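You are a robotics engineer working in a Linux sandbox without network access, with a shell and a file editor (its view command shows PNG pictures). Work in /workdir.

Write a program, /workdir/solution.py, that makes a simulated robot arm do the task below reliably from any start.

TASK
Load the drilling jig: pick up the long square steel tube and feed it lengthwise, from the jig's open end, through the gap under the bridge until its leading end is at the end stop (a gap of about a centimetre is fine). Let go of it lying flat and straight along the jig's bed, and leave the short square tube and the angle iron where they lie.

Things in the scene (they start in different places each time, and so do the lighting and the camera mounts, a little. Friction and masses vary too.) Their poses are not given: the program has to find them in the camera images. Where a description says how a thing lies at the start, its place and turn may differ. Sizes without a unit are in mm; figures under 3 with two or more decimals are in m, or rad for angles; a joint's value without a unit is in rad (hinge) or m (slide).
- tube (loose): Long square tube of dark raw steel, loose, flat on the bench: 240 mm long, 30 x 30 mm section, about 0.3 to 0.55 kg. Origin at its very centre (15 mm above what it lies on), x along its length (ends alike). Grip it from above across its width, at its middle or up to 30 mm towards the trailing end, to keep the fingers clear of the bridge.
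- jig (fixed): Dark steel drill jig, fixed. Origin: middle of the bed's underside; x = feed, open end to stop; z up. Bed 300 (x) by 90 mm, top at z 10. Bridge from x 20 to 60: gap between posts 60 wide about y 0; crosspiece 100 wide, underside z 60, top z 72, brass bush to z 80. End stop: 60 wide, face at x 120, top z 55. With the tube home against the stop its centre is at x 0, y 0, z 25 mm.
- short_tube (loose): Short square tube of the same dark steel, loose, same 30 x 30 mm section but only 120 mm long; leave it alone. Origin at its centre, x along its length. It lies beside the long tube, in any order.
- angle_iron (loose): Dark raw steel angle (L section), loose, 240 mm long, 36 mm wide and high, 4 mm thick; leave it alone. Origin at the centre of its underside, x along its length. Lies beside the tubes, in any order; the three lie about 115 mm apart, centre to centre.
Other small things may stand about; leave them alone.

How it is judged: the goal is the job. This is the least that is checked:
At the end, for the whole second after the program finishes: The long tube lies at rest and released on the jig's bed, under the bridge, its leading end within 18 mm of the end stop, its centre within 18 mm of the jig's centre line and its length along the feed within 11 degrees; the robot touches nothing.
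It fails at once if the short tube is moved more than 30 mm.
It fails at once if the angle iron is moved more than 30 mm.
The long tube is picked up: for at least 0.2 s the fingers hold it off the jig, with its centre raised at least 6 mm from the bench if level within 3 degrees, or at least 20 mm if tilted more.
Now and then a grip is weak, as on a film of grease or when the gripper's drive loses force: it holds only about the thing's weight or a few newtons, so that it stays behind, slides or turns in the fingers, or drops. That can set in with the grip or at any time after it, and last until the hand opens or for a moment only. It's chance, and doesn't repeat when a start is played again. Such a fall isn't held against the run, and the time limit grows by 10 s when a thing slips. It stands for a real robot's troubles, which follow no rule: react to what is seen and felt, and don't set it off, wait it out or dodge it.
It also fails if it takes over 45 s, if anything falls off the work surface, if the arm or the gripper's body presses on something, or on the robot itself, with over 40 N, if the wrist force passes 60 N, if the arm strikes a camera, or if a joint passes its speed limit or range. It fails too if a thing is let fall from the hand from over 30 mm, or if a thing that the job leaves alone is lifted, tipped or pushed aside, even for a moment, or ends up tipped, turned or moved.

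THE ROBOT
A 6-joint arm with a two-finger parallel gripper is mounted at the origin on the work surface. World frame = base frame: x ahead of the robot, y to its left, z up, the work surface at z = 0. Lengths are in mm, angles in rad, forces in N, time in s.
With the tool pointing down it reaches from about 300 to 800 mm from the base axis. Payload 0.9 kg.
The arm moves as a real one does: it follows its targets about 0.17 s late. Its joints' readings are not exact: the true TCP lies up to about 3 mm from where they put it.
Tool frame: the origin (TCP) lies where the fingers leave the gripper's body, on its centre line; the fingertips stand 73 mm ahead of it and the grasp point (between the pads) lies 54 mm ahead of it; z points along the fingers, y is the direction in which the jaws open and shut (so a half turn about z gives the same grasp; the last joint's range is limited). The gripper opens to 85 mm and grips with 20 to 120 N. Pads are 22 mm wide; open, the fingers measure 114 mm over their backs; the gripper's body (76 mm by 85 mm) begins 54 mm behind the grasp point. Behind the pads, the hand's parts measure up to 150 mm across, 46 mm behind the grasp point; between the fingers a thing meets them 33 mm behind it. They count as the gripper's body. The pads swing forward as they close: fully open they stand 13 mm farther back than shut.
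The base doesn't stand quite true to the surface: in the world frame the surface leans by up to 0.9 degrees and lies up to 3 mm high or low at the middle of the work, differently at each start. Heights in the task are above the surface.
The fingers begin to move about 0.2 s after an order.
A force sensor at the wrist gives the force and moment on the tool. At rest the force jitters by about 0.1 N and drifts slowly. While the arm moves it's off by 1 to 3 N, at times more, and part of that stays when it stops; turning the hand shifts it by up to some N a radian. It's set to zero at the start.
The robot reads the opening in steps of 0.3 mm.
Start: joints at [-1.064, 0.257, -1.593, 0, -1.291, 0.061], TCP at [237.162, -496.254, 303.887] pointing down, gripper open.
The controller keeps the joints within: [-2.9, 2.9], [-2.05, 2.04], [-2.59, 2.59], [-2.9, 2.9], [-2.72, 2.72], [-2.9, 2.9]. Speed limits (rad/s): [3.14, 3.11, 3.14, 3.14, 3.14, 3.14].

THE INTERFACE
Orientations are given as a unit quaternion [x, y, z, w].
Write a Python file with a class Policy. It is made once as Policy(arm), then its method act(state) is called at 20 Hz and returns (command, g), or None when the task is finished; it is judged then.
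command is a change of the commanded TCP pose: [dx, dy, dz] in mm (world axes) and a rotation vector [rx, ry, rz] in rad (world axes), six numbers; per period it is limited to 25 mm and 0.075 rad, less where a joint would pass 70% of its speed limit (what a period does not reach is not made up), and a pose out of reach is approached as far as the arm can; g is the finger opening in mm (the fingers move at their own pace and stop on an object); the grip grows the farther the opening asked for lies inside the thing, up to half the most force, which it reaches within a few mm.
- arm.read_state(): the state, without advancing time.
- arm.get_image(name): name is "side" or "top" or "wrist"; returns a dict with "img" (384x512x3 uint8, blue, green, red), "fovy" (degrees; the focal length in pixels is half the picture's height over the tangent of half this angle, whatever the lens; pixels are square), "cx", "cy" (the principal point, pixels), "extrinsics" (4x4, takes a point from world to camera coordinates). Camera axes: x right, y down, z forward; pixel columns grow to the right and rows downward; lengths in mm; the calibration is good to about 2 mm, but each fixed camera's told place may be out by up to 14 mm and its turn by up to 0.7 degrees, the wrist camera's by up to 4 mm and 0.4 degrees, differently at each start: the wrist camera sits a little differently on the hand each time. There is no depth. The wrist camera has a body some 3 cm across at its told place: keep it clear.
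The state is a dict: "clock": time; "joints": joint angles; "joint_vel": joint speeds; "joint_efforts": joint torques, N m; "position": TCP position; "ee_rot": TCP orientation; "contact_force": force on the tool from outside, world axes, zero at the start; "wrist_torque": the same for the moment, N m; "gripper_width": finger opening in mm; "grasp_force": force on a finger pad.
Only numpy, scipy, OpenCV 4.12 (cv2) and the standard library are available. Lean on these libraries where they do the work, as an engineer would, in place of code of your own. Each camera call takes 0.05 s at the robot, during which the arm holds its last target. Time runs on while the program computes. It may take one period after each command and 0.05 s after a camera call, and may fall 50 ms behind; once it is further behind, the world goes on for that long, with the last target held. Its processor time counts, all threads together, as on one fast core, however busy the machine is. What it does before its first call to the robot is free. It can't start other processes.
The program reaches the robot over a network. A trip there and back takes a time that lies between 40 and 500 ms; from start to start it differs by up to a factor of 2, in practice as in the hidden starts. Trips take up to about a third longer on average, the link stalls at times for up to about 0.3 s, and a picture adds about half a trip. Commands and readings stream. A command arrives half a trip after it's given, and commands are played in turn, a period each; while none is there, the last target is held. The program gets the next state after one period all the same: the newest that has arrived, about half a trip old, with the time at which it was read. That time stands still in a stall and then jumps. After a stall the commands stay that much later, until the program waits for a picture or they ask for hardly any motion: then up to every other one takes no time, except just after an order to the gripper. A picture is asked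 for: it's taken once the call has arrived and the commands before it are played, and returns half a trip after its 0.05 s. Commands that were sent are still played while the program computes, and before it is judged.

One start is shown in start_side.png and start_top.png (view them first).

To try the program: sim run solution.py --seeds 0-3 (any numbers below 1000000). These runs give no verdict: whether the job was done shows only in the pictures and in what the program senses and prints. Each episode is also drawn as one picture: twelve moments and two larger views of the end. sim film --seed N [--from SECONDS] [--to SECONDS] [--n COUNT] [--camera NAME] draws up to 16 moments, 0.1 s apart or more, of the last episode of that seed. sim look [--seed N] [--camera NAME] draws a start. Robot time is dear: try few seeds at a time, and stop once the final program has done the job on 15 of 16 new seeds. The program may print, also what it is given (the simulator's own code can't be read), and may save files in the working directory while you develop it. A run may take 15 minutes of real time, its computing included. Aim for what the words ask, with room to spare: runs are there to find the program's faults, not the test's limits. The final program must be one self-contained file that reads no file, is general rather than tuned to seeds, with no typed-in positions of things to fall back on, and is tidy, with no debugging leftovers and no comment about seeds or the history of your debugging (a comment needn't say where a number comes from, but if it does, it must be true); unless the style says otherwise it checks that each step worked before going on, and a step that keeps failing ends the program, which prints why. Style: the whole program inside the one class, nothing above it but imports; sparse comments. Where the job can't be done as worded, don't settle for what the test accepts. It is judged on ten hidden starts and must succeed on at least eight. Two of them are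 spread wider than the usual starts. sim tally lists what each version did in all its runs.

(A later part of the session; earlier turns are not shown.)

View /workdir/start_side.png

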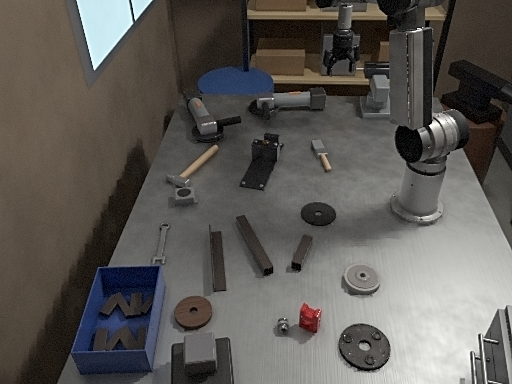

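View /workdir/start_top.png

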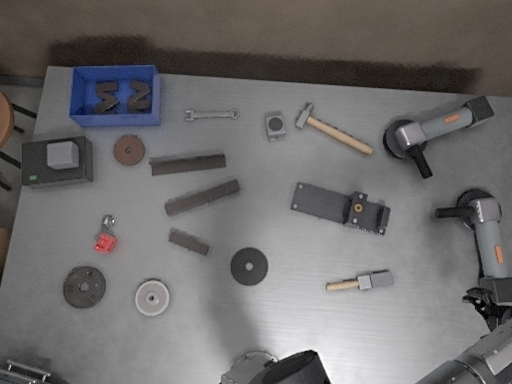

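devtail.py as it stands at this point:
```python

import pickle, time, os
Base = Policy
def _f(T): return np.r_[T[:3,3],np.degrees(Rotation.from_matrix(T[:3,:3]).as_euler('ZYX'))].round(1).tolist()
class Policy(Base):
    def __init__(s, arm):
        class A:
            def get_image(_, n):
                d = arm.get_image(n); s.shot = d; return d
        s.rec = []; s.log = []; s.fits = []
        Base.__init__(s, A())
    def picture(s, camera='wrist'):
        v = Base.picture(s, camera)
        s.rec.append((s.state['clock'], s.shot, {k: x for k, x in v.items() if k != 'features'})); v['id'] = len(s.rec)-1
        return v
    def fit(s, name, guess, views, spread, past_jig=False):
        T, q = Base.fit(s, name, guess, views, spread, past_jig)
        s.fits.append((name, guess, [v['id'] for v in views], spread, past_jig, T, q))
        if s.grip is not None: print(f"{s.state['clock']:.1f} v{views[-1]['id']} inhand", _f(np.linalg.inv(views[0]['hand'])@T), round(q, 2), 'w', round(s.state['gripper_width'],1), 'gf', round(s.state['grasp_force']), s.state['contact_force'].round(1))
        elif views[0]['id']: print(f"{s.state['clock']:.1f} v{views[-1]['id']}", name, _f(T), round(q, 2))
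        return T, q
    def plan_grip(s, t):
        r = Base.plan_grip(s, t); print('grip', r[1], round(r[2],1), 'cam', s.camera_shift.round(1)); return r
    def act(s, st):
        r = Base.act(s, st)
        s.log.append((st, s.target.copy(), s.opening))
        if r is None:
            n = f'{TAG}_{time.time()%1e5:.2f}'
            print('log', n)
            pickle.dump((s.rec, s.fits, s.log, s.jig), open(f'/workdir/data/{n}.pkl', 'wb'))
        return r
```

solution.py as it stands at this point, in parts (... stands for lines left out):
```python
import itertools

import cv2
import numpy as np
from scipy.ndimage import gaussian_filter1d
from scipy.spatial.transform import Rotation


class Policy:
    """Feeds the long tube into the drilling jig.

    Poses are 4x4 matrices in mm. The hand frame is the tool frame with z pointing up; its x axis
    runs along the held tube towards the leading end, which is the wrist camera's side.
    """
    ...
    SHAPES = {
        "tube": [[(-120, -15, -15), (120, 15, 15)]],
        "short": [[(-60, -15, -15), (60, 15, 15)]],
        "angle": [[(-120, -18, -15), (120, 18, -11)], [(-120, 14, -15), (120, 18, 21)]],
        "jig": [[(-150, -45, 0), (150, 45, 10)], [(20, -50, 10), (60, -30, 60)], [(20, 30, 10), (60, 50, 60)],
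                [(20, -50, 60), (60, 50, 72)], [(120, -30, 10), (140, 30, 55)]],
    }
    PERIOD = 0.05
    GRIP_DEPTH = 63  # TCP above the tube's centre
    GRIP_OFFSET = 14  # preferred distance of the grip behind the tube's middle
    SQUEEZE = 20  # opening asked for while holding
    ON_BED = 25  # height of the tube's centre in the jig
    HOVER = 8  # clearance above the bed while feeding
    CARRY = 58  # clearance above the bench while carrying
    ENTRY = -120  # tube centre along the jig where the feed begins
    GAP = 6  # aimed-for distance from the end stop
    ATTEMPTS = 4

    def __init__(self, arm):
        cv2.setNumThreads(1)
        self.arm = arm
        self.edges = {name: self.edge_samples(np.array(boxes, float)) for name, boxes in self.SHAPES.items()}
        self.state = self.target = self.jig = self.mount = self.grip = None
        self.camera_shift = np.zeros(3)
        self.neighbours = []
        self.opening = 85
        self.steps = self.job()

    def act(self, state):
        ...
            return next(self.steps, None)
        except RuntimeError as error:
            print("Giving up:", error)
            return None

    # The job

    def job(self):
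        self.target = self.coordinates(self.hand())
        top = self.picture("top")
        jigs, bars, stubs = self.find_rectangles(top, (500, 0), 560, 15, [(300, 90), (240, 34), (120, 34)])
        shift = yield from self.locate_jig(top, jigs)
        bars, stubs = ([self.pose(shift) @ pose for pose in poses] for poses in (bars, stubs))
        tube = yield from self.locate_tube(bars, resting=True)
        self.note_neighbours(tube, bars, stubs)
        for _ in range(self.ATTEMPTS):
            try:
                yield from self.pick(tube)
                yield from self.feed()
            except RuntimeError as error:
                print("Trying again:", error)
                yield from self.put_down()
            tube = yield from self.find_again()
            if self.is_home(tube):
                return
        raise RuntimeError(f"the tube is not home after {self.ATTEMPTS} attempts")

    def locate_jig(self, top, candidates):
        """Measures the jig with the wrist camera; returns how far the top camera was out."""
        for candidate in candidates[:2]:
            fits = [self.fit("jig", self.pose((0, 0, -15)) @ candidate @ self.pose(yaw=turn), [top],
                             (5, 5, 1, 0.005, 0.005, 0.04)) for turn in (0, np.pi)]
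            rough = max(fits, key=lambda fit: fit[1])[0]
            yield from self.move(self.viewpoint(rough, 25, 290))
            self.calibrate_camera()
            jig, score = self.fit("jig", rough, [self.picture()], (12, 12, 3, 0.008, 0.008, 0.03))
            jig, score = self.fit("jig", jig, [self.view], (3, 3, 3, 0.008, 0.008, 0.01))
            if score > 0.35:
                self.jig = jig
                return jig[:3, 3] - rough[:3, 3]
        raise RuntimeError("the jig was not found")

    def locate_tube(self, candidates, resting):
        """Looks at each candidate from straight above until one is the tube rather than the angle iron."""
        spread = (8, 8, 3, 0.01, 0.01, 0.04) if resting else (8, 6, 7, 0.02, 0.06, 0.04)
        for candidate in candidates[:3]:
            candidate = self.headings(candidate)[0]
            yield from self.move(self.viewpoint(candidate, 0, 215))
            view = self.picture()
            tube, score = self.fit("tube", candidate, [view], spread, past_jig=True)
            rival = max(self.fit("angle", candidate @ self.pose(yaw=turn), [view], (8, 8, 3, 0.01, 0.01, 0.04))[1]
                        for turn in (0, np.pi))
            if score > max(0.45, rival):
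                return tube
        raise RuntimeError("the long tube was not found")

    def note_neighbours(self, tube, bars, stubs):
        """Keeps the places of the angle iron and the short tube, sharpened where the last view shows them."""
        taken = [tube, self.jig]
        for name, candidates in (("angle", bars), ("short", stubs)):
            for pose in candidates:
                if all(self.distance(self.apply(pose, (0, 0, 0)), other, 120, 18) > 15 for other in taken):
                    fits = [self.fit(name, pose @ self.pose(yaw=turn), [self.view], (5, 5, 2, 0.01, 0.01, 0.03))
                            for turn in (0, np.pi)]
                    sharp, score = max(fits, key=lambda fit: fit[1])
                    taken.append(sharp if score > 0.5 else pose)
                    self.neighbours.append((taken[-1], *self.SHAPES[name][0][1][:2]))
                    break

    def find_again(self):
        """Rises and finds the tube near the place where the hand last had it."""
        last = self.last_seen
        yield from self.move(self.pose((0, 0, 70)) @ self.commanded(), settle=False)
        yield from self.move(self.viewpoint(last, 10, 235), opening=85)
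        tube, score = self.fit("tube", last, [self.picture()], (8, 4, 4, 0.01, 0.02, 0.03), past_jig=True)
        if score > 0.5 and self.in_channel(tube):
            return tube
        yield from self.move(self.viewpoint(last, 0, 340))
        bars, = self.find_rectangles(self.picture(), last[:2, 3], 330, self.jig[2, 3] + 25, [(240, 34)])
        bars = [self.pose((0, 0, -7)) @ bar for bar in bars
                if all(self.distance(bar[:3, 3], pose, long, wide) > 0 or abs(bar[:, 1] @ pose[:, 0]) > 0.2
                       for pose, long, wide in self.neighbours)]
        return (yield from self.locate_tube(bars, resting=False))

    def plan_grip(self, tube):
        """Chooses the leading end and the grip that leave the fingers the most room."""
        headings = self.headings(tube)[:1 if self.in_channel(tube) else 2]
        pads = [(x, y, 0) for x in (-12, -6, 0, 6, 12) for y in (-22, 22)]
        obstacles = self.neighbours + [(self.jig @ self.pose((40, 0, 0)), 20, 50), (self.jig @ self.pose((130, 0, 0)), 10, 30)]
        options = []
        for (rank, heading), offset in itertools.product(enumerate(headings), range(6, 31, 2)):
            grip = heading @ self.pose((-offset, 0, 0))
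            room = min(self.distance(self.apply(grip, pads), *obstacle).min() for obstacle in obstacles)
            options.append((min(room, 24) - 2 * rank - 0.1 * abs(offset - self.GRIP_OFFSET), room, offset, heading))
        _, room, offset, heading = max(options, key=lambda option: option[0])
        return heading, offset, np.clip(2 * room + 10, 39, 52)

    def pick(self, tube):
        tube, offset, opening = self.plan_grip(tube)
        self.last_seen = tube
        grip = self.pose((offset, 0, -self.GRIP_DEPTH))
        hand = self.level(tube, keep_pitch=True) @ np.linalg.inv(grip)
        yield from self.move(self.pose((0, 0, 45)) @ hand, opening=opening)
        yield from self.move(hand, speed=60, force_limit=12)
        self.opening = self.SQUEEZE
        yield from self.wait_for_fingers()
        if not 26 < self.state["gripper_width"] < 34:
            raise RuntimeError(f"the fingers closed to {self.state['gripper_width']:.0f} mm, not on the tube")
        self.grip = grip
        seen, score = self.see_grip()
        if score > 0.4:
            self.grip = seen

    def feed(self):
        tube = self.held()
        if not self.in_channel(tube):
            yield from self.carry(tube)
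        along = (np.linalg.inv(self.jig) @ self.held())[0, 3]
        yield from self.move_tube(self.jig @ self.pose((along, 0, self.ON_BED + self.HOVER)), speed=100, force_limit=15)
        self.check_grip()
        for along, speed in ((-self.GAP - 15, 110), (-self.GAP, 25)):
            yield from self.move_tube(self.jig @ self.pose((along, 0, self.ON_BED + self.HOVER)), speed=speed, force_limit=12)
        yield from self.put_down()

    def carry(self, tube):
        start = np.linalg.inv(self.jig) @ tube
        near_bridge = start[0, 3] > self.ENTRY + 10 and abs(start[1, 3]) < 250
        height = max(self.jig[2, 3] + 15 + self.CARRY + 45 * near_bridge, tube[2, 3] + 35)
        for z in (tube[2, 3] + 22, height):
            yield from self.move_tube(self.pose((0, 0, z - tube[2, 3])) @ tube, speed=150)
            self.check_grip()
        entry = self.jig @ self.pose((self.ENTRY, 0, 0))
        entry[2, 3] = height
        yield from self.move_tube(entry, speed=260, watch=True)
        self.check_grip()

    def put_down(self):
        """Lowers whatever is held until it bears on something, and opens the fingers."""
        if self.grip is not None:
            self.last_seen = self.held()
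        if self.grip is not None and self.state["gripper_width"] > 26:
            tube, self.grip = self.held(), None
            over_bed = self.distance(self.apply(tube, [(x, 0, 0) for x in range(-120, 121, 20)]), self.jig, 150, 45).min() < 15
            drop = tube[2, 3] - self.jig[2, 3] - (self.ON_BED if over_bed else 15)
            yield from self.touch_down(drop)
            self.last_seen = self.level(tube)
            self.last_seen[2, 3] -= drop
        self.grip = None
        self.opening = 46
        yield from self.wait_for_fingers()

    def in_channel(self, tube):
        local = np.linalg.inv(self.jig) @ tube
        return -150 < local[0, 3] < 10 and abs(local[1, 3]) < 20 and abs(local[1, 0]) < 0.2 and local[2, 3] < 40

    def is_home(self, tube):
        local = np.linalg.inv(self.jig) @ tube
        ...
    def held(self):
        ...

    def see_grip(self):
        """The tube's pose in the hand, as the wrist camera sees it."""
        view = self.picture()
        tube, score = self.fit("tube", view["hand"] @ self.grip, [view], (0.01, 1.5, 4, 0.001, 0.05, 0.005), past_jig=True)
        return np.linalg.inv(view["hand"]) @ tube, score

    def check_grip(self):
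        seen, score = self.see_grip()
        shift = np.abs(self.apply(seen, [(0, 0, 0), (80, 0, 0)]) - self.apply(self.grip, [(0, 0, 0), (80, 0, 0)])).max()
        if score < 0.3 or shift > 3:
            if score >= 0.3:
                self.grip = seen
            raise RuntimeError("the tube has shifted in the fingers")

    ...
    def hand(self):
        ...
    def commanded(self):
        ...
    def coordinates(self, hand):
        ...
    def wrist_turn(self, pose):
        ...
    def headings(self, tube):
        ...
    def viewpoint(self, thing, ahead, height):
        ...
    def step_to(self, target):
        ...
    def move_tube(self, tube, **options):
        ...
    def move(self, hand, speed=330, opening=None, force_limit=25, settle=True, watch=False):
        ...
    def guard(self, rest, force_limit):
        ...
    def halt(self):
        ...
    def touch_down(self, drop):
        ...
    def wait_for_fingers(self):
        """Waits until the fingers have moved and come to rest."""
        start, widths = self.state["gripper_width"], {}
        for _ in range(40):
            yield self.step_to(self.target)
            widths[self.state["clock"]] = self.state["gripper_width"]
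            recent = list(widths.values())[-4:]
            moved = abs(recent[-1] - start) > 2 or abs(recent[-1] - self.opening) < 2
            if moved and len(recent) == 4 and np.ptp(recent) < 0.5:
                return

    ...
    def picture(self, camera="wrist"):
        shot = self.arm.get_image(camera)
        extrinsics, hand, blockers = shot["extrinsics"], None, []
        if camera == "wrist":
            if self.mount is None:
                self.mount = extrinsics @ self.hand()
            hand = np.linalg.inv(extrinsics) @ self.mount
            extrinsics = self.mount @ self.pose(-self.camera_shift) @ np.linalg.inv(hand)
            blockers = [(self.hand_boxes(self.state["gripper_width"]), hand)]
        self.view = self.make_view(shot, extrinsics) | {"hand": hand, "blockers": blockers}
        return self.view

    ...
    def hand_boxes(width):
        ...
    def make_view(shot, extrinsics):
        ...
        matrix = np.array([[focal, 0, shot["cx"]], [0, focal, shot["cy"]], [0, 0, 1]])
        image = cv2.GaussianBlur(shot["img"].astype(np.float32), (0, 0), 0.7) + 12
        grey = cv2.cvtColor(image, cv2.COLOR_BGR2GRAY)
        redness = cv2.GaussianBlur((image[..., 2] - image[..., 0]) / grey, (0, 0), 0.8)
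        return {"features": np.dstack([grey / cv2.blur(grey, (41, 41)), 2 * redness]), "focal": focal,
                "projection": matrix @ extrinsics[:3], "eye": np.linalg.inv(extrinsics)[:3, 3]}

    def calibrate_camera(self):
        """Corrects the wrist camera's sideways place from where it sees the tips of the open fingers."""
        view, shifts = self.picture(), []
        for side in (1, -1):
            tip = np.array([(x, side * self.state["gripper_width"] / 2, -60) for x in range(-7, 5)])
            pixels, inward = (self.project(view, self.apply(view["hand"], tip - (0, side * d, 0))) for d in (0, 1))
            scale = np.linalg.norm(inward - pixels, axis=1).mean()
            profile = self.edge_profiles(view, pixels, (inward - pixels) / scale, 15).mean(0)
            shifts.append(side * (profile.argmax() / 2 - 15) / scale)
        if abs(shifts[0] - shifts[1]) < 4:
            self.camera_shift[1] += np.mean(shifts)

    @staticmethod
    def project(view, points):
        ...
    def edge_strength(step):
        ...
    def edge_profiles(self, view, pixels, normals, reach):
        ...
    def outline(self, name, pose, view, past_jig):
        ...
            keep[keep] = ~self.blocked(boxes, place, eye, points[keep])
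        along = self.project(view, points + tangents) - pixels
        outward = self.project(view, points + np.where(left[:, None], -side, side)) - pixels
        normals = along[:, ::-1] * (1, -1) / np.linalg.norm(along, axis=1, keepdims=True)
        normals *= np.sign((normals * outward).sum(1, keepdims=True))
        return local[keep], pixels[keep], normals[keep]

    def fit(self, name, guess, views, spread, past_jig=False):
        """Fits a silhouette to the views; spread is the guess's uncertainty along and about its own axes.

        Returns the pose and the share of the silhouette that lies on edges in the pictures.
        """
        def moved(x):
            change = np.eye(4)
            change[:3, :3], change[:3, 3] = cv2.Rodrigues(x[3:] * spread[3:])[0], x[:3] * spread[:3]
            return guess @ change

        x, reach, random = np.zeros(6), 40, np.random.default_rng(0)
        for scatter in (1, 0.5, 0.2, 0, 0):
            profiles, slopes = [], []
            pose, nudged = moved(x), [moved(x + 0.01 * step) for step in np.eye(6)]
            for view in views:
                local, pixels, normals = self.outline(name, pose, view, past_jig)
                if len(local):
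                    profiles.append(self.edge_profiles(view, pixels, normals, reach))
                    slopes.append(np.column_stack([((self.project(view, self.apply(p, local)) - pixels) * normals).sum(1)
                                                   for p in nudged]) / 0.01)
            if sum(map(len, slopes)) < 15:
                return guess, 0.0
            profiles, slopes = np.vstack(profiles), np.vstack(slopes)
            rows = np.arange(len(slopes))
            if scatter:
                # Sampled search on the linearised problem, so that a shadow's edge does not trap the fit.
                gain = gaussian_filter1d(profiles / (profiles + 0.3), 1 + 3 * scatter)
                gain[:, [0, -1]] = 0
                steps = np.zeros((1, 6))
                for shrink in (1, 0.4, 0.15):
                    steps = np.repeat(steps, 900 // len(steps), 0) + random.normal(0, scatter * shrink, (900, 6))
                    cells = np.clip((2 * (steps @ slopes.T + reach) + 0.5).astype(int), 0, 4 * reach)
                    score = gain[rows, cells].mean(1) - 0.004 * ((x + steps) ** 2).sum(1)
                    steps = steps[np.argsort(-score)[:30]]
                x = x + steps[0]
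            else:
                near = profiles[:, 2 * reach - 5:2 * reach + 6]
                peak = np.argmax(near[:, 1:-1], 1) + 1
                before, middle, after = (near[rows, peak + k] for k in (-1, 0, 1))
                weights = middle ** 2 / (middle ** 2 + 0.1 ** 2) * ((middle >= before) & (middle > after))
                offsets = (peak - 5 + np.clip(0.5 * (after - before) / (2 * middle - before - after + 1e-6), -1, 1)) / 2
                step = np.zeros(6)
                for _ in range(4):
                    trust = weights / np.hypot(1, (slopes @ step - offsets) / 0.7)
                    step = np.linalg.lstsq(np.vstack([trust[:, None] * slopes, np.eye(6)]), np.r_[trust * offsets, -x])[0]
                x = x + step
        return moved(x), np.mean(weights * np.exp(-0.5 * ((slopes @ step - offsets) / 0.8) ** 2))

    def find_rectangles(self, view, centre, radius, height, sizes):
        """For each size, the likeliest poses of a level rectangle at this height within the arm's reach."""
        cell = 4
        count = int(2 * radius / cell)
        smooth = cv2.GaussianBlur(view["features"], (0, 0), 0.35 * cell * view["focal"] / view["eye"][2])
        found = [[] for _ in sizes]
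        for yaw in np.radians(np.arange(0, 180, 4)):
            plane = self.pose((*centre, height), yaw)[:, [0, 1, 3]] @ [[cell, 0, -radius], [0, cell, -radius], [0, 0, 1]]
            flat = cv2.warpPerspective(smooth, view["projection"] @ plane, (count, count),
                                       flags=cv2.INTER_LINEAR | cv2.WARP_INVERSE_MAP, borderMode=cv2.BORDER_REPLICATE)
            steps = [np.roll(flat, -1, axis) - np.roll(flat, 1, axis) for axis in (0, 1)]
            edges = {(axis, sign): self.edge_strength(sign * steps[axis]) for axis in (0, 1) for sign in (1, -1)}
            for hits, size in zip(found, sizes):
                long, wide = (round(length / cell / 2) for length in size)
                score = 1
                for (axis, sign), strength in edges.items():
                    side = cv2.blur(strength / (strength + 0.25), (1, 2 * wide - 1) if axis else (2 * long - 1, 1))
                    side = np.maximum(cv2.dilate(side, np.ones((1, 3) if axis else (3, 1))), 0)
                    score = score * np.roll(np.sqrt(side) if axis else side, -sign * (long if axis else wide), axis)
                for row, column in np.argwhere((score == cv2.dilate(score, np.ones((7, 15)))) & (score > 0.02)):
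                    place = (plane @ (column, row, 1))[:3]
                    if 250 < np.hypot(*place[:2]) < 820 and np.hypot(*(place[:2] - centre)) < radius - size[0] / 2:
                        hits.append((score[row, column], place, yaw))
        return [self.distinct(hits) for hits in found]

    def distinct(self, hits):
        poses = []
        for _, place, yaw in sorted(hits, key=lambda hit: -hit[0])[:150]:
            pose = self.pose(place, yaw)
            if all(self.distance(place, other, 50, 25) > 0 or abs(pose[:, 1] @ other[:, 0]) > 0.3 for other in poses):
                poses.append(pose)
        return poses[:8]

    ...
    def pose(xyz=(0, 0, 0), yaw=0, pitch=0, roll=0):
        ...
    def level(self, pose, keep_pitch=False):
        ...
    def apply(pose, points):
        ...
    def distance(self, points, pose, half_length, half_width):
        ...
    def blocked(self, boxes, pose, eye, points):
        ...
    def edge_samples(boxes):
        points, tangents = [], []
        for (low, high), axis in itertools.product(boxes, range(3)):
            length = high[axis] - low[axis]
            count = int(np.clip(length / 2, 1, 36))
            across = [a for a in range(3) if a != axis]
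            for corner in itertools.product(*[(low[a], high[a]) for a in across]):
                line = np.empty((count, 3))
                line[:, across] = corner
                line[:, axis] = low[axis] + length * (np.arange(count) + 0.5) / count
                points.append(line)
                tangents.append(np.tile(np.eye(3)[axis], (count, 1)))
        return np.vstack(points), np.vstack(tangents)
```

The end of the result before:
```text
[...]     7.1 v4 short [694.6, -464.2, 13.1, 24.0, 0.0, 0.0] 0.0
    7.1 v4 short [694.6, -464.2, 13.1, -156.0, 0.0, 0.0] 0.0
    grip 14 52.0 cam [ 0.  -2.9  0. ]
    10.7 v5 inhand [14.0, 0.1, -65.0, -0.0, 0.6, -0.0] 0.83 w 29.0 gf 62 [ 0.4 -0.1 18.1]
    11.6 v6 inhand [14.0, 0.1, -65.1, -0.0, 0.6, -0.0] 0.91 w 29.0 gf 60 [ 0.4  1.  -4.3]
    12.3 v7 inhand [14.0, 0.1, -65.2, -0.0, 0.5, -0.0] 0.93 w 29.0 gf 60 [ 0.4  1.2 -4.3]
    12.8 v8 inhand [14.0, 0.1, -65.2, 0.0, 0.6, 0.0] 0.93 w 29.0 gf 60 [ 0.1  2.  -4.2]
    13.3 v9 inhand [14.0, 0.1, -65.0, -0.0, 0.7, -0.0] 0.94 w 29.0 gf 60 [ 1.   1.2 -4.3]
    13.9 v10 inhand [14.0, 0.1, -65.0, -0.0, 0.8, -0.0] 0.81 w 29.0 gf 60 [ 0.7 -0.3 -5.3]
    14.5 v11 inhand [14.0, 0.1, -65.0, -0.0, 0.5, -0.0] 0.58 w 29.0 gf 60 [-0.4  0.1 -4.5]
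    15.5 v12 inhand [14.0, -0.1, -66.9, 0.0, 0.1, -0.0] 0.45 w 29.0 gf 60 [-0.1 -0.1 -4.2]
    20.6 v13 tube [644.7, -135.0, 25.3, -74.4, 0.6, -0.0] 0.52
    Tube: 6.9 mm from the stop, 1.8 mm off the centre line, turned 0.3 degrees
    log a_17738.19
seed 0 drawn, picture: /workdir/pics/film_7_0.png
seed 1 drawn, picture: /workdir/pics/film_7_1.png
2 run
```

```bash
cd /workdir; cat > show.py <<'E'
import sys,pickle,cv2,numpy as np
from solution import Policy
def load(n):
    rec,fits,log,jig=pickle.load(open(f'data/{n}.pkl','rb')); P=Policy(None); P.jig=jig; V=[]
    for t,shot,v in rec:
        v=dict(v); v['features']=P.make_view(shot,shot['extrinsics'])['features']; v['img']=shot['img']; v['t']=t; V.append(v)
    return P,V,fits,log
def draw(P,v,items,k=1.5,label=''):
    im=cv2.resize((255*(v['img']/255.)**.7).astype(np.uint8),None,fx=k,fy=k,interpolation=cv2.INTER_CUBIC)
    for name,T,pj in items:
        for p in P.outline(name,T,v,pj)[1]: cv2.circle(im,tuple((p*k+(k-1)/2).round().astype(int)),1,dict(tube=(0,0,255),jig=(0,255,0)).get(name,(255,255,0)),-1)
    cv2.putText(im,label,(5,20),0,.6,(0,255,255),2); return im
def tile(ims,c=3,out='m.png'):
    while len(ims)%c: ims.append(ims[0]*0)
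    cv2.imwrite(out,np.vstack([np.hstack(ims[i:i+c]) for i in range(0,len(ims),c)]))
if __name__=='__main__':
    ims=[]
    for a in sys.argv[1:]:
        n,ids=a.split(':'); P,V,fits,log=load(n)
        for i in map(int,ids.split(',')):
            ims.append(draw(P,V[i],[(f[0],f[5],f[4]) for f in fits if i in f[2] and f[0] in('tube','jig')],1.3,f'{n} v{i}'))
    tile(ims)
E
python3 show.py a_17769.18:2,3,4,5,13,14,15 a_17738.19:3,4,11,12,13
```

View /workdir/m.png

View /workdir/pics/film_7_1.png

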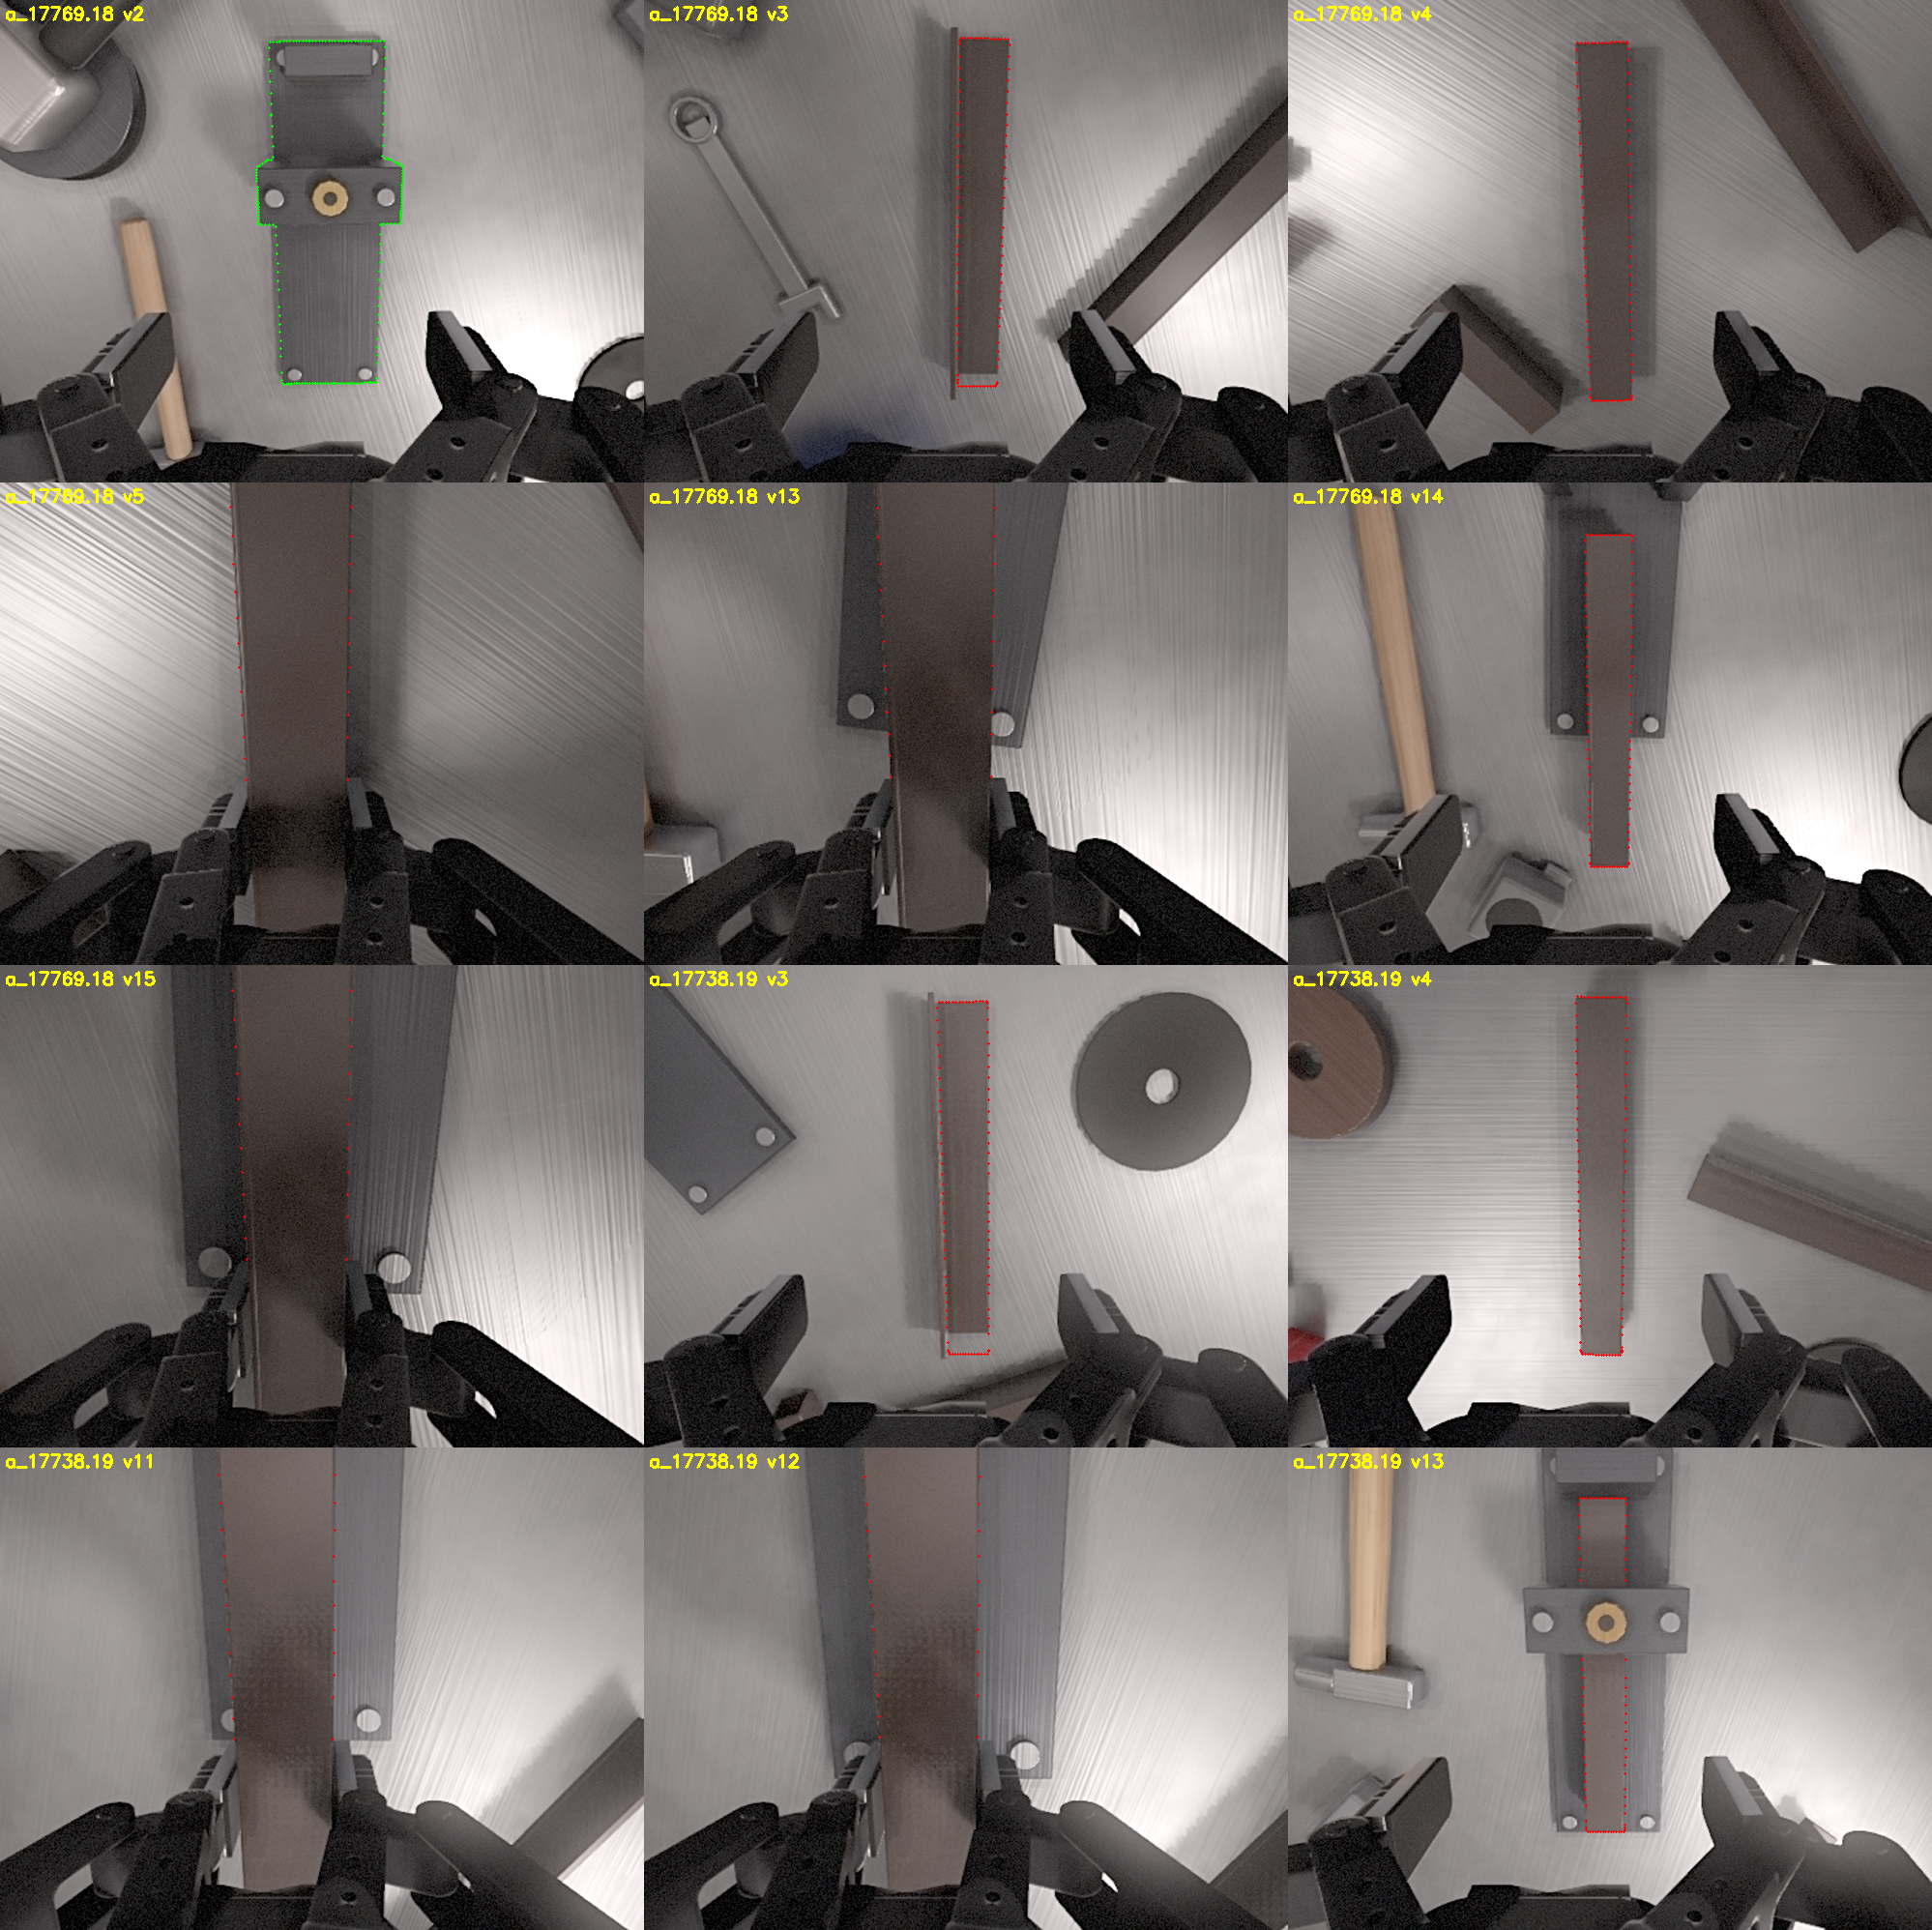

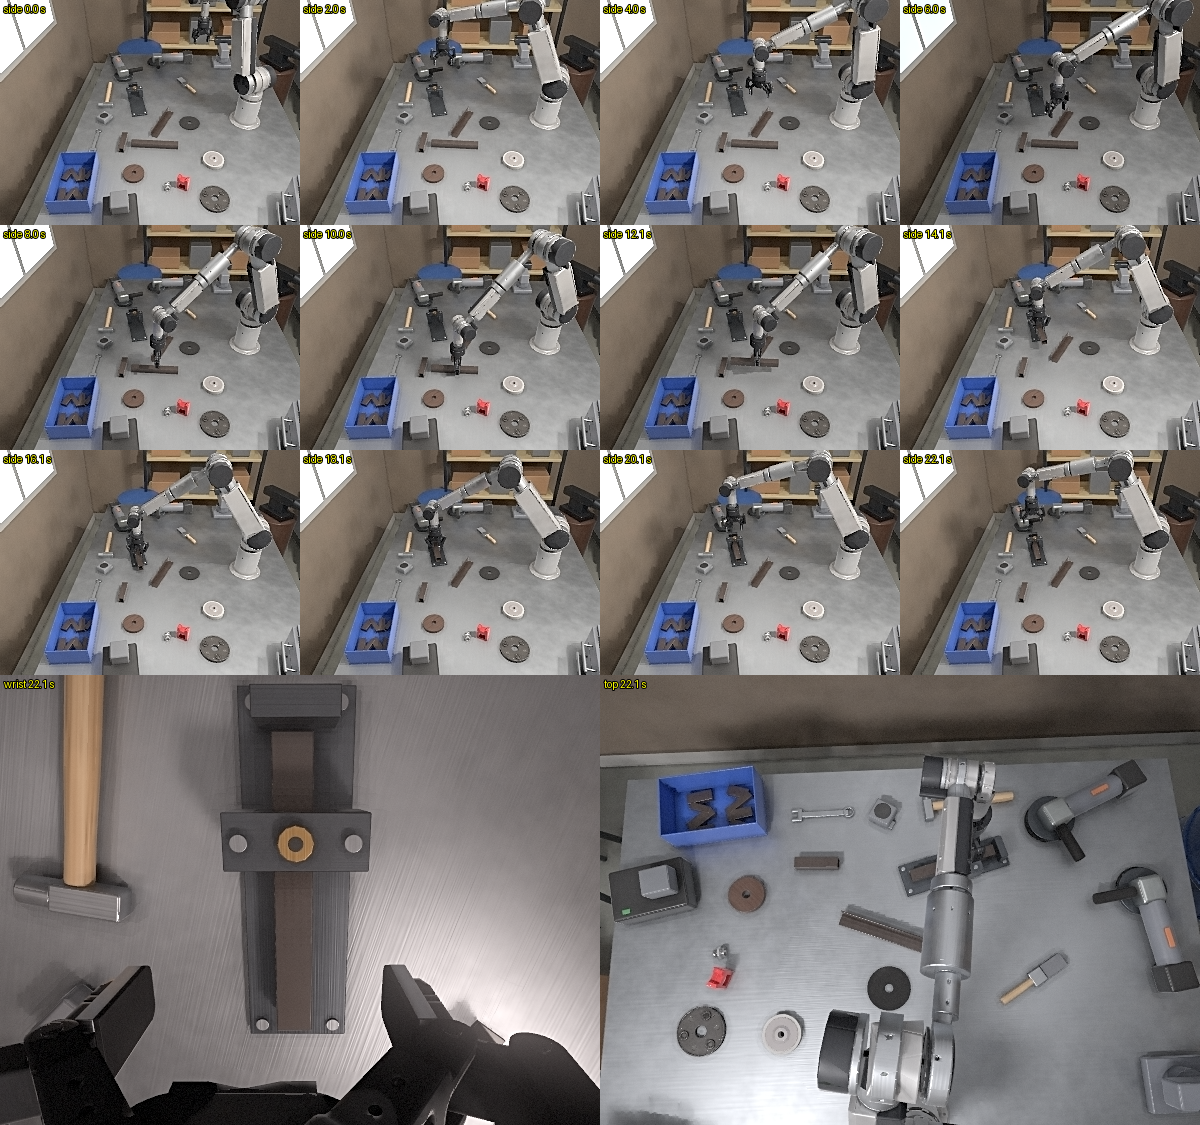

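```bash
cd /workdir; python3 - <<'E'
s=open('solution.py').read()
def rep(a,b):
    global s
    assert s.count(a)==1,(a,s.count(a)); s=s.replace(a,b)
def between(a,b,new):
    global s
    i=s.index(a); j=s.index(b,i); s=s[:i]+new+s[j:]
between('    def fit(self','    def find_rectangles','''    def fit(self, name, guess, view, spread, past_jig=False):
        """Fits a silhouette to a view; spread is the guess's uncertainty along and about its own axes.

        Returns the pose and a score from 0 to 1 that is high only if every visible side lies on an edge.
        """
        def moved(x):
            change = np.eye(4)
            change[:3, :3], change[:3, 3] = cv2.Rodrigues(x[3:] * spread[3:])[0], x[:3] * spread[:3]
            return guess @ change

        x, reach, random = np.zeros(6), 40, np.random.default_rng(0)
        for scatter in (1, 0.5, 0.2, 0, 0):
            local, pixels, normals = self.outline(name, moved(x), view, past_jig)
            if len(local) < 15:
                return guess, 0.0
            rows, profiles = np.arange(len(local)), self.edge_profiles(view, pixels, normals, reach)
            nudged = [self.project(view, self.apply(moved(x + 0.01 * axis), local)) for axis in np.eye(6)]
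            slopes = ((nudged - pixels) * normals).sum(2).T / 0.01
            if scatter:
                # Sampled search on the linearised problem, so that a shadow's edge does not trap the fit.
                gain = gaussian_filter1d(profiles / (profiles + 0.3), 1 + 3 * scatter)
                gain[:, [0, -1]] = 0
                steps = np.zeros((1, 6))
                for shrink in (1, 0.4, 0.15):
                    steps = np.repeat(steps, 900 // len(steps), 0) + random.normal(0, scatter * shrink, (900, 6))
                    cells = np.clip((2 * (steps @ slopes.T + reach) + 0.5).astype(int), 0, 4 * reach)
                    score = gain[rows, cells].mean(1) - 0.004 * ((x + steps) ** 2).sum(1)
                    steps = steps[np.argsort(-score)[:30]]
                x = x + steps[0]
            else:
                near = profiles[:, 2 * reach - 5:2 * reach + 6]
                peak = np.argmax(near[:, 1:-1], 1) + 1
                before, middle, after = (near[rows, peak + k] for k in (-1, 0, 1))
                weights = middle ** 2 / (middle ** 2 + 0.08 ** 2) * ((middle >= before) & (middle > after))
                offsets = (peak - 5 + np.clip(0.5 * (after - before) / (2 * middle - before - after + 1e-6), -1, 1)) / 2
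                step = np.zeros(6)
                for _ in range(4):
                    trust = weights / np.hypot(1, (slopes @ step - offsets) / 0.7)
                    step = np.linalg.lstsq(np.vstack([trust[:, None] * slopes, np.eye(6)]), np.r_[trust * offsets, -x])[0]
                x = x + step
        support = weights * np.exp(-0.5 * (slopes @ step - offsets) ** 2)
        axis = np.diff(self.project(view, self.apply(moved(x), [(0, 0, 0), (10, 0, 0)])), axis=0)[0]
        sides = np.round(np.angle(normals @ (1, 1j) / (axis @ (1, 1j))) / (np.pi / 2)) % 4
        return moved(x), gmean([support[sides == k].mean() + 0.01 for k in range(4) if (sides == k).sum() > 3])

    def fit_either_way(self, name, guess, view, spread):
        return max((self.fit(name, guess @ self.pose(yaw=turn), view, spread) for turn in (0, np.pi)), key=lambda fit: fit[1])

''')
rep('from scipy.spatial.transform import Rotation\n','from scipy.spatial.transform import Rotation\nfrom scipy.stats import gmean\n')
rep('count = int(np.clip(length / 2, 1, 36))','count = int(np.clip(length / 1.5, 1, 60))')
rep('return poses[:8]','return poses[:12]'); rep('[:150]','[:250]')
between('    def job(self)','    def plan_grip','''    def job(self):
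        self.target = self.coordinates(self.hand())
        top = self.picture("top")
        jigs, bars, stubs = self.find_rectangles(top, (500, 0), 560, 15, [(300, 90), (240, 34), (120, 34)])
        bars, stubs = self.sort_sections(top, jigs, bars, stubs)
        shift = yield from self.locate_jig(top, jigs)
        tube = yield from self.locate_tube([self.pose(shift) @ bar for bar in bars], self.RESTING)
        self.note_neighbours(tube, shift, bars, stubs)
        for _ in range(self.ATTEMPTS):
            try:
                yield from self.pick(tube)
                yield from self.feed()
            except RuntimeError as error:
                print("Trying again:", error)
            released = yield from self.put_down()
            tube = yield from self.find_again(tube if released is None else released)
            if self.is_home(tube):
                return
        raise RuntimeError(f"the tube is not home after {self.ATTEMPTS} attempts")

    def sort_sections(self, top, jigs, bars, stubs):
        """Sharpens the top camera's finds: long sections, the more tube-like first, and short ones."""
        ranked = []
        for rank, bar in enumerate(bars[:3]):
            tube, score = self.fit("tube", bar, top, self.FROM_AFAR)
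            rival = self.fit_either_way("angle", bar, top, self.FROM_AFAR)[1]
            ranked.append((score - rival - (rank > 1), tube))
        taken = [(bar, 120, 25) for bar in bars[:2]] + [(jig, 150, 50) for jig in jigs[:1]]
        stubs = [stub for stub in stubs if all(self.distance(stub[:3, 3], *other) > 0 for other in taken)]
        stubs = [self.fit("short", stub, top, self.FROM_AFAR) for stub in stubs[:4]]
        return [bar for _, bar in sorted(ranked, key=lambda item: -item[0])], [stub for stub, score in stubs if score > 0.5]

    def locate_jig(self, top, candidates):
        """Measures the jig with the wrist camera; returns how far the top camera was out."""
        for candidate in candidates[:2]:
            rough = self.fit_either_way("jig", self.pose((0, 0, -15)) @ candidate, top, self.FROM_AFAR)[0]
            yield from self.move(self.viewpoint(rough, 25, 290))
            view = self.calibrated_picture()
            for start in (0, 12, -12):
                jig = self.fit("jig", rough @ self.pose((start, 0, 0)), view, (12, 12, 3, 0.006, 0.006, 0.03))[0]
                jig, score = self.fit("jig", jig, view, (3, 3, 3, 0.004, 0.004, 0.01))
                if score > 0.5:
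                    self.jig = jig
                    return jig[:3, 3] - rough[:3, 3]
        raise RuntimeError("the jig was not found")

    def locate_tube(self, candidates, spread):
        """Looks at each candidate from straight above until one is the tube rather than the angle iron."""
        for candidate in candidates[:3]:
            candidate = self.headings(candidate)[0]
            yield from self.move(self.viewpoint(candidate, 0, 220))
            view = self.picture()
            tube, score = self.fit("tube", candidate, view, spread, past_jig=True)
            if score > max(0.45, self.fit_either_way("angle", candidate, view, self.RESTING)[1]):
                return tube
        raise RuntimeError("the long tube was not found")

    def note_neighbours(self, tube, shift, bars, stubs):
        """Places the other sections relative to the tube, as the top camera saw them."""
        own = min(range(len(bars)), key=lambda i: np.linalg.norm(bars[i][:3, 3] + shift - tube[:3, 3]))
        shift = self.pose(tube[:3, 3] - bars[own][:3, 3])
        self.neighbours = [(shift @ bar, 120, 20) for i, bar in enumerate(bars[:2]) if i != own]
        self.neighbours += [(shift @ stub, 60, 15) for stub in stubs]

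    def find_again(self, last):
        """Rises and finds the tube near the place where the hand last had it."""
        last = self.headings(last)[0]
        yield from self.move(self.pose((0, 0, 70)) @ self.commanded(), settle=False)
        yield from self.move(self.viewpoint(last, 10, 235), opening=85)
        tube, score = self.fit("tube", last, self.picture(), (8, 4, 4, 0.01, 0.02, 0.03), past_jig=True)
        if score > 0.5:
            return tube
        yield from self.move(self.viewpoint(last, 0, 340))
        bars, = self.find_rectangles(self.picture(), last[:2, 3], 330, self.jig[2, 3] + 25, [(240, 34)])
        bars = [self.pose((0, 0, -7)) @ bar for bar in bars
                if all(self.distance(bar[:3, 3], pose, long, wide) > 0 or abs(bar[:, 1] @ pose[:, 0]) > 0.2
                       for pose, long, wide in self.neighbours)]
        return (yield from self.locate_tube(bars, self.FALLEN))

''')
rep('''    ATTEMPTS = 4
''','''    ATTEMPTS = 4
    # Uncertainty of a first guess along and about its own axes.
    FROM_AFAR = (5, 5, 1, 0.005, 0.005, 0.04)
    RESTING = (8, 8, 3, 0.005, 0.008, 0.04)
    FALLEN = (8, 6, 7, 0.02, 0.06, 0.04)
    IN_HAND = (0.01, 1.5, 4, 0.001, 0.05, 0.005)
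''')
rep('        self.last_seen = tube\n','')
rep('''        self.opening = self.SQUEEZE
        yield from self.wait_for_fingers()
''','''        self.opening = self.SQUEEZE
        # The pads swing forward as they close; the hand gives way so that they do not press the tube down.
        yield from self.move(self.pose((0, 0, 1.5)) @ hand, speed=3, settle=False, force_limit=40)
        yield from self.wait_for_fingers()
''')
between('    def feed(self)','    def in_channel','''    def feed(self):
        if self.in_channel(self.held()):
            yield from self.move_tube(self.pose((0, 0, self.HOVER)) @ self.held(), force_limit=35)
        else:
            yield from self.carry(self.held())
        along = (np.linalg.inv(self.jig) @ self.held())[0, 3]
        yield from self.move_tube(self.jig @ self.pose((along, 0, self.ON_BED + self.HOVER)), speed=100, force_limit=15)
        self.check_grip(7)
        for along, speed in ((max(along, -self.GAP - 15), 110), (-self.GAP, 25)):
            yield from self.move_tube(self.jig @ self.pose((along, 0, self.ON_BED + self.HOVER)), speed=speed, force_limit=12)

    def carry(self, tube):
        start = np.linalg.inv(self.jig) @ tube
        near_bridge = start[0, 3] > self.ENTRY + 10 and abs(start[1, 3]) < 250
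        height = max(self.jig[2, 3] + 15 + self.CARRY + 45 * near_bridge, tube[2, 3] + 35)
        for z in (tube[2, 3] + 22, height):
            yield from self.move_tube(self.pose((0, 0, z - tube[2, 3])) @ tube, speed=150, force_limit=35)
            self.check_grip(4)
        entry = self.jig @ self.pose((self.ENTRY, 0, 0))
        entry[2, 3] = height
        yield from self.move_tube(entry, speed=260, watch=True)
        self.check_grip(7)

    def put_down(self):
        """Lowers the tube until it bears on something and lets go; returns about where it should lie."""
        tube = None if self.grip is None else self.level(self.held())
        self.grip = None
        if tube is not None:
            spine = self.apply(tube, [(x, 0, 0) for x in range(-120, 121, 20)])
            over_bed = self.distance(spine, self.jig, 150, 45).min() < 15
            drop = tube[2, 3] - self.jig[2, 3] - (self.ON_BED if over_bed else 15)
            tube[2, 3] -= drop
            if self.state["gripper_width"] > 26:
                yield from self.touch_down(drop)
        self.opening = 44
        yield from self.wait_for_fingers()
        return tube

''')
rep('[view], (0.01, 1.5, 4, 0.001, 0.05, 0.005), past_jig=True)','view, self.IN_HAND, past_jig=True)')
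rep('def check_grip(self):','def check_grip(self, tolerance):')
rep('[(0, 0, 0), (80, 0, 0)]) - self.apply(self.grip, [(0, 0, 0), (80, 0, 0)])).max()','[(0, 0, 0), (80, 0, 0)]) - self.apply(self.grip, [(0, 0, 0), (80, 0, 0)])).max()')
rep('score < 0.3 or shift > 3','score < 0.3 or shift > tolerance')
rep('''                    self.check_grip()
''','''                    self.check_grip(12)
''')
rep('''        self.view = self.make_view(shot, extrinsics) | {"hand": hand, "blockers": blockers}
        return self.view''','''        return self.make_view(shot, extrinsics) | {"hand": hand, "blockers": blockers}''')
rep('def calibrate_camera(self):','def calibrated_picture(self):')
rep('''            self.camera_shift[1] += np.mean(shifts)
''','''            self.camera_shift[1] += np.mean(shifts)
        print("SH",shifts)
        return self.picture()
''')
rep('''        start, widths = self.state["gripper_width"], {}''','''        widths = {}''')
rep('''            moved = abs(recent[-1] - start) > 2 or abs(recent[-1] - self.opening) < 2
            if moved and''','''            there = abs(recent[-1] - self.opening) < 2 or (self.opening == self.SQUEEZE and recent[-1] < 34)
            if there and''')
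rep('until the fingers have moved and come to rest','until the fingers rest at the opening asked for or on the tube')
open('solution.py','w').write(s)
d=open('devtail.py').read()
d=d.replace('def fit(s, name, guess, views, spread, past_jig=False):\n        T, q = Base.fit(s, name, guess, views, spread, past_jig)','def fit(s, name, guess, view, spread, past_jig=False):\n        T, q = Base.fit(s, name, guess, view, spread, past_jig); views=[view]')
open('devtail.py','w').write(d)
E
cat > t5.py <<'E'
from show import *
import glob,time
from scipy.spatial.transform import Rotation
def _f(T): return np.r_[T[:3,3],np.degrees(Rotation.from_matrix(T[:3,:3]).as_euler('ZYX'))].round(1).tolist()
for n in sys.argv[1:]:
    P,V,fits,log=load(n)
    for name,g,ids,sp,pj,T,q in fits:
        t=time.process_time(); T2,q2=P.fit(name,g,V[ids[0]],sp,pj); t=time.process_time()-t
        if sp[0]<.1: T2=np.linalg.inv(V[ids[0]]['hand'])@T2
        print(ids,name,_f(T2),round(q,2),round(q2,2),round(t,3))
    top=V[0]; j,b,s=P.find_rectangles(top,(500,0),560,15,[(300,90),(240,34),(120,34)])
    for x in b[:3]: print('bar',_f(x),P.fit('tube',x,top,P.FROM_AFAR)[1],P.fit_either_way('angle',x,top,P.FROM_AFAR)[1])
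    print([_f(x) for x in P.sort_sections(top,j,b,s)[1]])
E
python3 t5.py a_17769.18 a_17738.19
```

```text
[0] jig [601.1, -251.9, 1.5, 72.4, 0.2, 0.1] 0.63 0.68 0.631
[0] jig [600.5, -251.8, 1.5, -107.2, 0.1, 0.1] 0.82 0.89 0.446
[2] jig [597.8, -251.8, -0.8, -106.7, 0.7, 0.5] 0.81 0.87 0.29
[2] jig [597.8, -251.8, -0.8, -106.7, 0.8, 0.6] 0.81 0.87 0.287
[3] tube [643.3, 226.8, 5.7, -108.7, 0.2, 0.1] 0.68 0.4 0.158
[3] angle [644.6, 224.1, 20.0, -108.7, 0.3, 0.2] 0.79 0.87 0.177
[3] angle [646.4, 223.2, 19.4, 71.4, -0.6, 1.7] 0.52 0.7 0.192
[4] tube [502.0, 276.0, 17.8, 33.1, 0.3, 0.0] 0.72 0.84 0.158
[4] angle [505.2, 280.1, 12.5, 33.1, 0.0, -0.0] 0.21 0.23 0.193
[4] angle [506.4, 278.0, 14.1, -146.9, -0.2, -0.3] 0.46 0.25 0.177
[4] angle [640.1, 218.9, 12.9, 71.0, 0.0, 0.0] 0.63 0.56 0.179
[4] angle [640.1, 221.0, 16.2, -109.0, 0.1, -0.6] 0.8 0.88 0.139
[4] short [386.7, 295.2, 14.0, 73.4, 0.2, 0.0] 0.26 0.2 0.078
[4] short [386.7, 295.2, 13.9, -106.6, -0.2, -0.0] 0.28 0.19 0.031
[5] tube [14.0, -0.1, -61.8, -0.0, -0.8, 0.0] 0.66 0.74 0.019
[6] tube [14.0, -0.2, -61.5, 0.1, -0.5, -0.0] 0.8 0.87 0.019
[7] tube [14.0, -0.1, -62.0, 0.0, -0.5, -0.0] 0.91 0.96 0.019
[8] tube [14.0, -0.1, -62.0, 0.1, -0.5, -0.0] 0.9 0.96 0.019
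[9] tube [14.0, -0.0, -62.3, -0.0, -0.6, 0.0] 0.88 0.95 0.019
[10] tube [14.0, -0.0, -62.7, -0.0, -0.7, 0.0] 0.83 0.9 0.019
[11] tube [14.0, -0.1, -62.8, 0.1, -0.6, -0.0] 0.95 0.97 0.019
[12] tube [14.0, -0.0, -62.5, 0.0, 0.2, -0.0] 0.78 0.86 0.018
[13] tube [14.0, -0.0, -63.1, -0.0, 0.5, -0.0] 0.62 0.67 0.019
[14] tube [632.9, -129.3, 25.0, -104.4, 0.5, -0.0] 0.67 0.76 0.039
[15] tube [14.0, 0.1, -63.1, -0.2, 0.4, -0.0] 0.39 0.52 0.019
[16] tube [633.8, -129.4, 24.8, -105.7, 0.7, 0.0] 0.66 0.75 0.035
[17] tube [14.0, 0.1, -63.8, -0.1, -0.4, 0.0] 0.45 0.53 0.019
[18] tube [634.6, -128.9, 25.1, -106.5, 0.5, 0.0] 0.68 0.78 0.037
[19] tube [14.0, -0.1, -63.5, 0.0, 0.2, 0.0] 0.39 0.53 0.019
[20] tube [635.9, -129.0, 25.1, -106.8, 0.4, 0.0] 0.66 0.75 0.037
bar [651.4, 220.0, 15.0, 72.0, 0.0, 0.0] 0.6083129665464285 0.7519964324371077
bar [514.9, 278.1, 15.0, 32.0, 0.0, 0.0] 0.6942893354378077 0.4338542866818736
bar [779.5, -201.6, 15.0, 76.0, 0.0, 0.0] 0.6489699241841304 0.6696051377426187
[[389.3, 303.2, 15.1, 72.7, -0.0, -0.0]]
[0] jig [631.4, -123.5, 0.4, 105.1, 0.1, -0.0] 0.54 0.62 0.246
[0] jig [630.8, -122.9, -0.2, -74.7, 0.1, 0.0] 0.76 0.84 0.268
[2] jig [644.7, -142.1, -1.9, -74.6, 0.1, -0.2] 0.75 0.79 0.289
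[2] jig [644.7, -142.1, -2.0, -74.6, 0.1, -0.3] 0.75 0.79 0.304
[3] tube [466.6, 69.6, 10.2, -111.1, -0.2, -0.0] 0.65 0.36 0.127
[3] angle [467.4, 65.5, 15.0, -111.2, -0.1, -0.5] 0.73 0.81 0.173
[3] angle [463.8, 66.7, 14.6, 69.0, -0.1, -0.0] 0.47 0.52 0.177
[4] tube [499.0, 244.1, 14.5, -0.4, 0.0, -0.0] 0.72 0.8 0.127
[4] angle [503.3, 239.5, 18.6, -0.1, 0.5, -1.5] 0.35 0.24 0.161
[4] angle [503.7, 243.1, 14.6, 179.6, 0.0, -0.1] 0.43 0.2 0.144
[4] angle [468.2, 61.9, 12.6, 68.7, 0.0, 0.2] 0.55 0.69 0.092
[4] angle [461.9, 63.9, 10.5, -111.4, 0.1, 0.0] 0.43 0.6 0.097
[4] short [694.6, -464.2, 13.1, 24.0, 0.0, 0.0] 0.0 0.0 0.001
[4] short [694.6, -464.2, 13.1, -156.0, 0.0, 0.0] 0.0 0.0 0.013
[5] tube [14.0, 0.0, -65.0, 0.0, 0.5, -0.0] 0.83 0.87 0.051
[6] tube [14.0, 0.0, -65.1, 0.0, 0.6, 0.0] 0.91 0.91 0.05
[7] tube [14.0, 0.1, -65.2, 0.0, 0.5, 0.0] 0.93 0.92 0.061
[8] tube [14.0, 0.0, -65.2, 0.0, 0.6, 0.0] 0.93 0.92 0.048
[9] tube [14.0, 0.1, -65.1, -0.0, 0.8, -0.0] 0.94 0.93 0.044
[10] tube [14.0, 0.1, -65.4, -0.0, 0.3, -0.0] 0.81 0.79 0.047
[11] tube [14.0, 0.1, -65.5, -0.1, 0.7, -0.0] 0.58 0.67 0.046
[12] tube [14.0, 0.0, -65.7, -0.0, 0.7, -0.0] 0.45 0.52 0.049
[13] tube [644.7, -135.1, 24.7, -74.4, 1.0, -0.0] 0.52 0.64 0.027
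bar [452.0, 84.1, 15.0, 68.0, 0.0, 0.0] 0.6808682393865364 0.7307951099333733
bar [488.0, 260.0, 15.0, 0.0, 0.0, 0.0] 0.42385660285811855 0.5882705978567114
bar [476.5, 69.9, 15.0, 68.0, 0.0, 0.0] 0.3927834715226088 0.41366100873826633
[[650.7, 254.7, 15.0, 87.8, 0.0, 0.1]]
```

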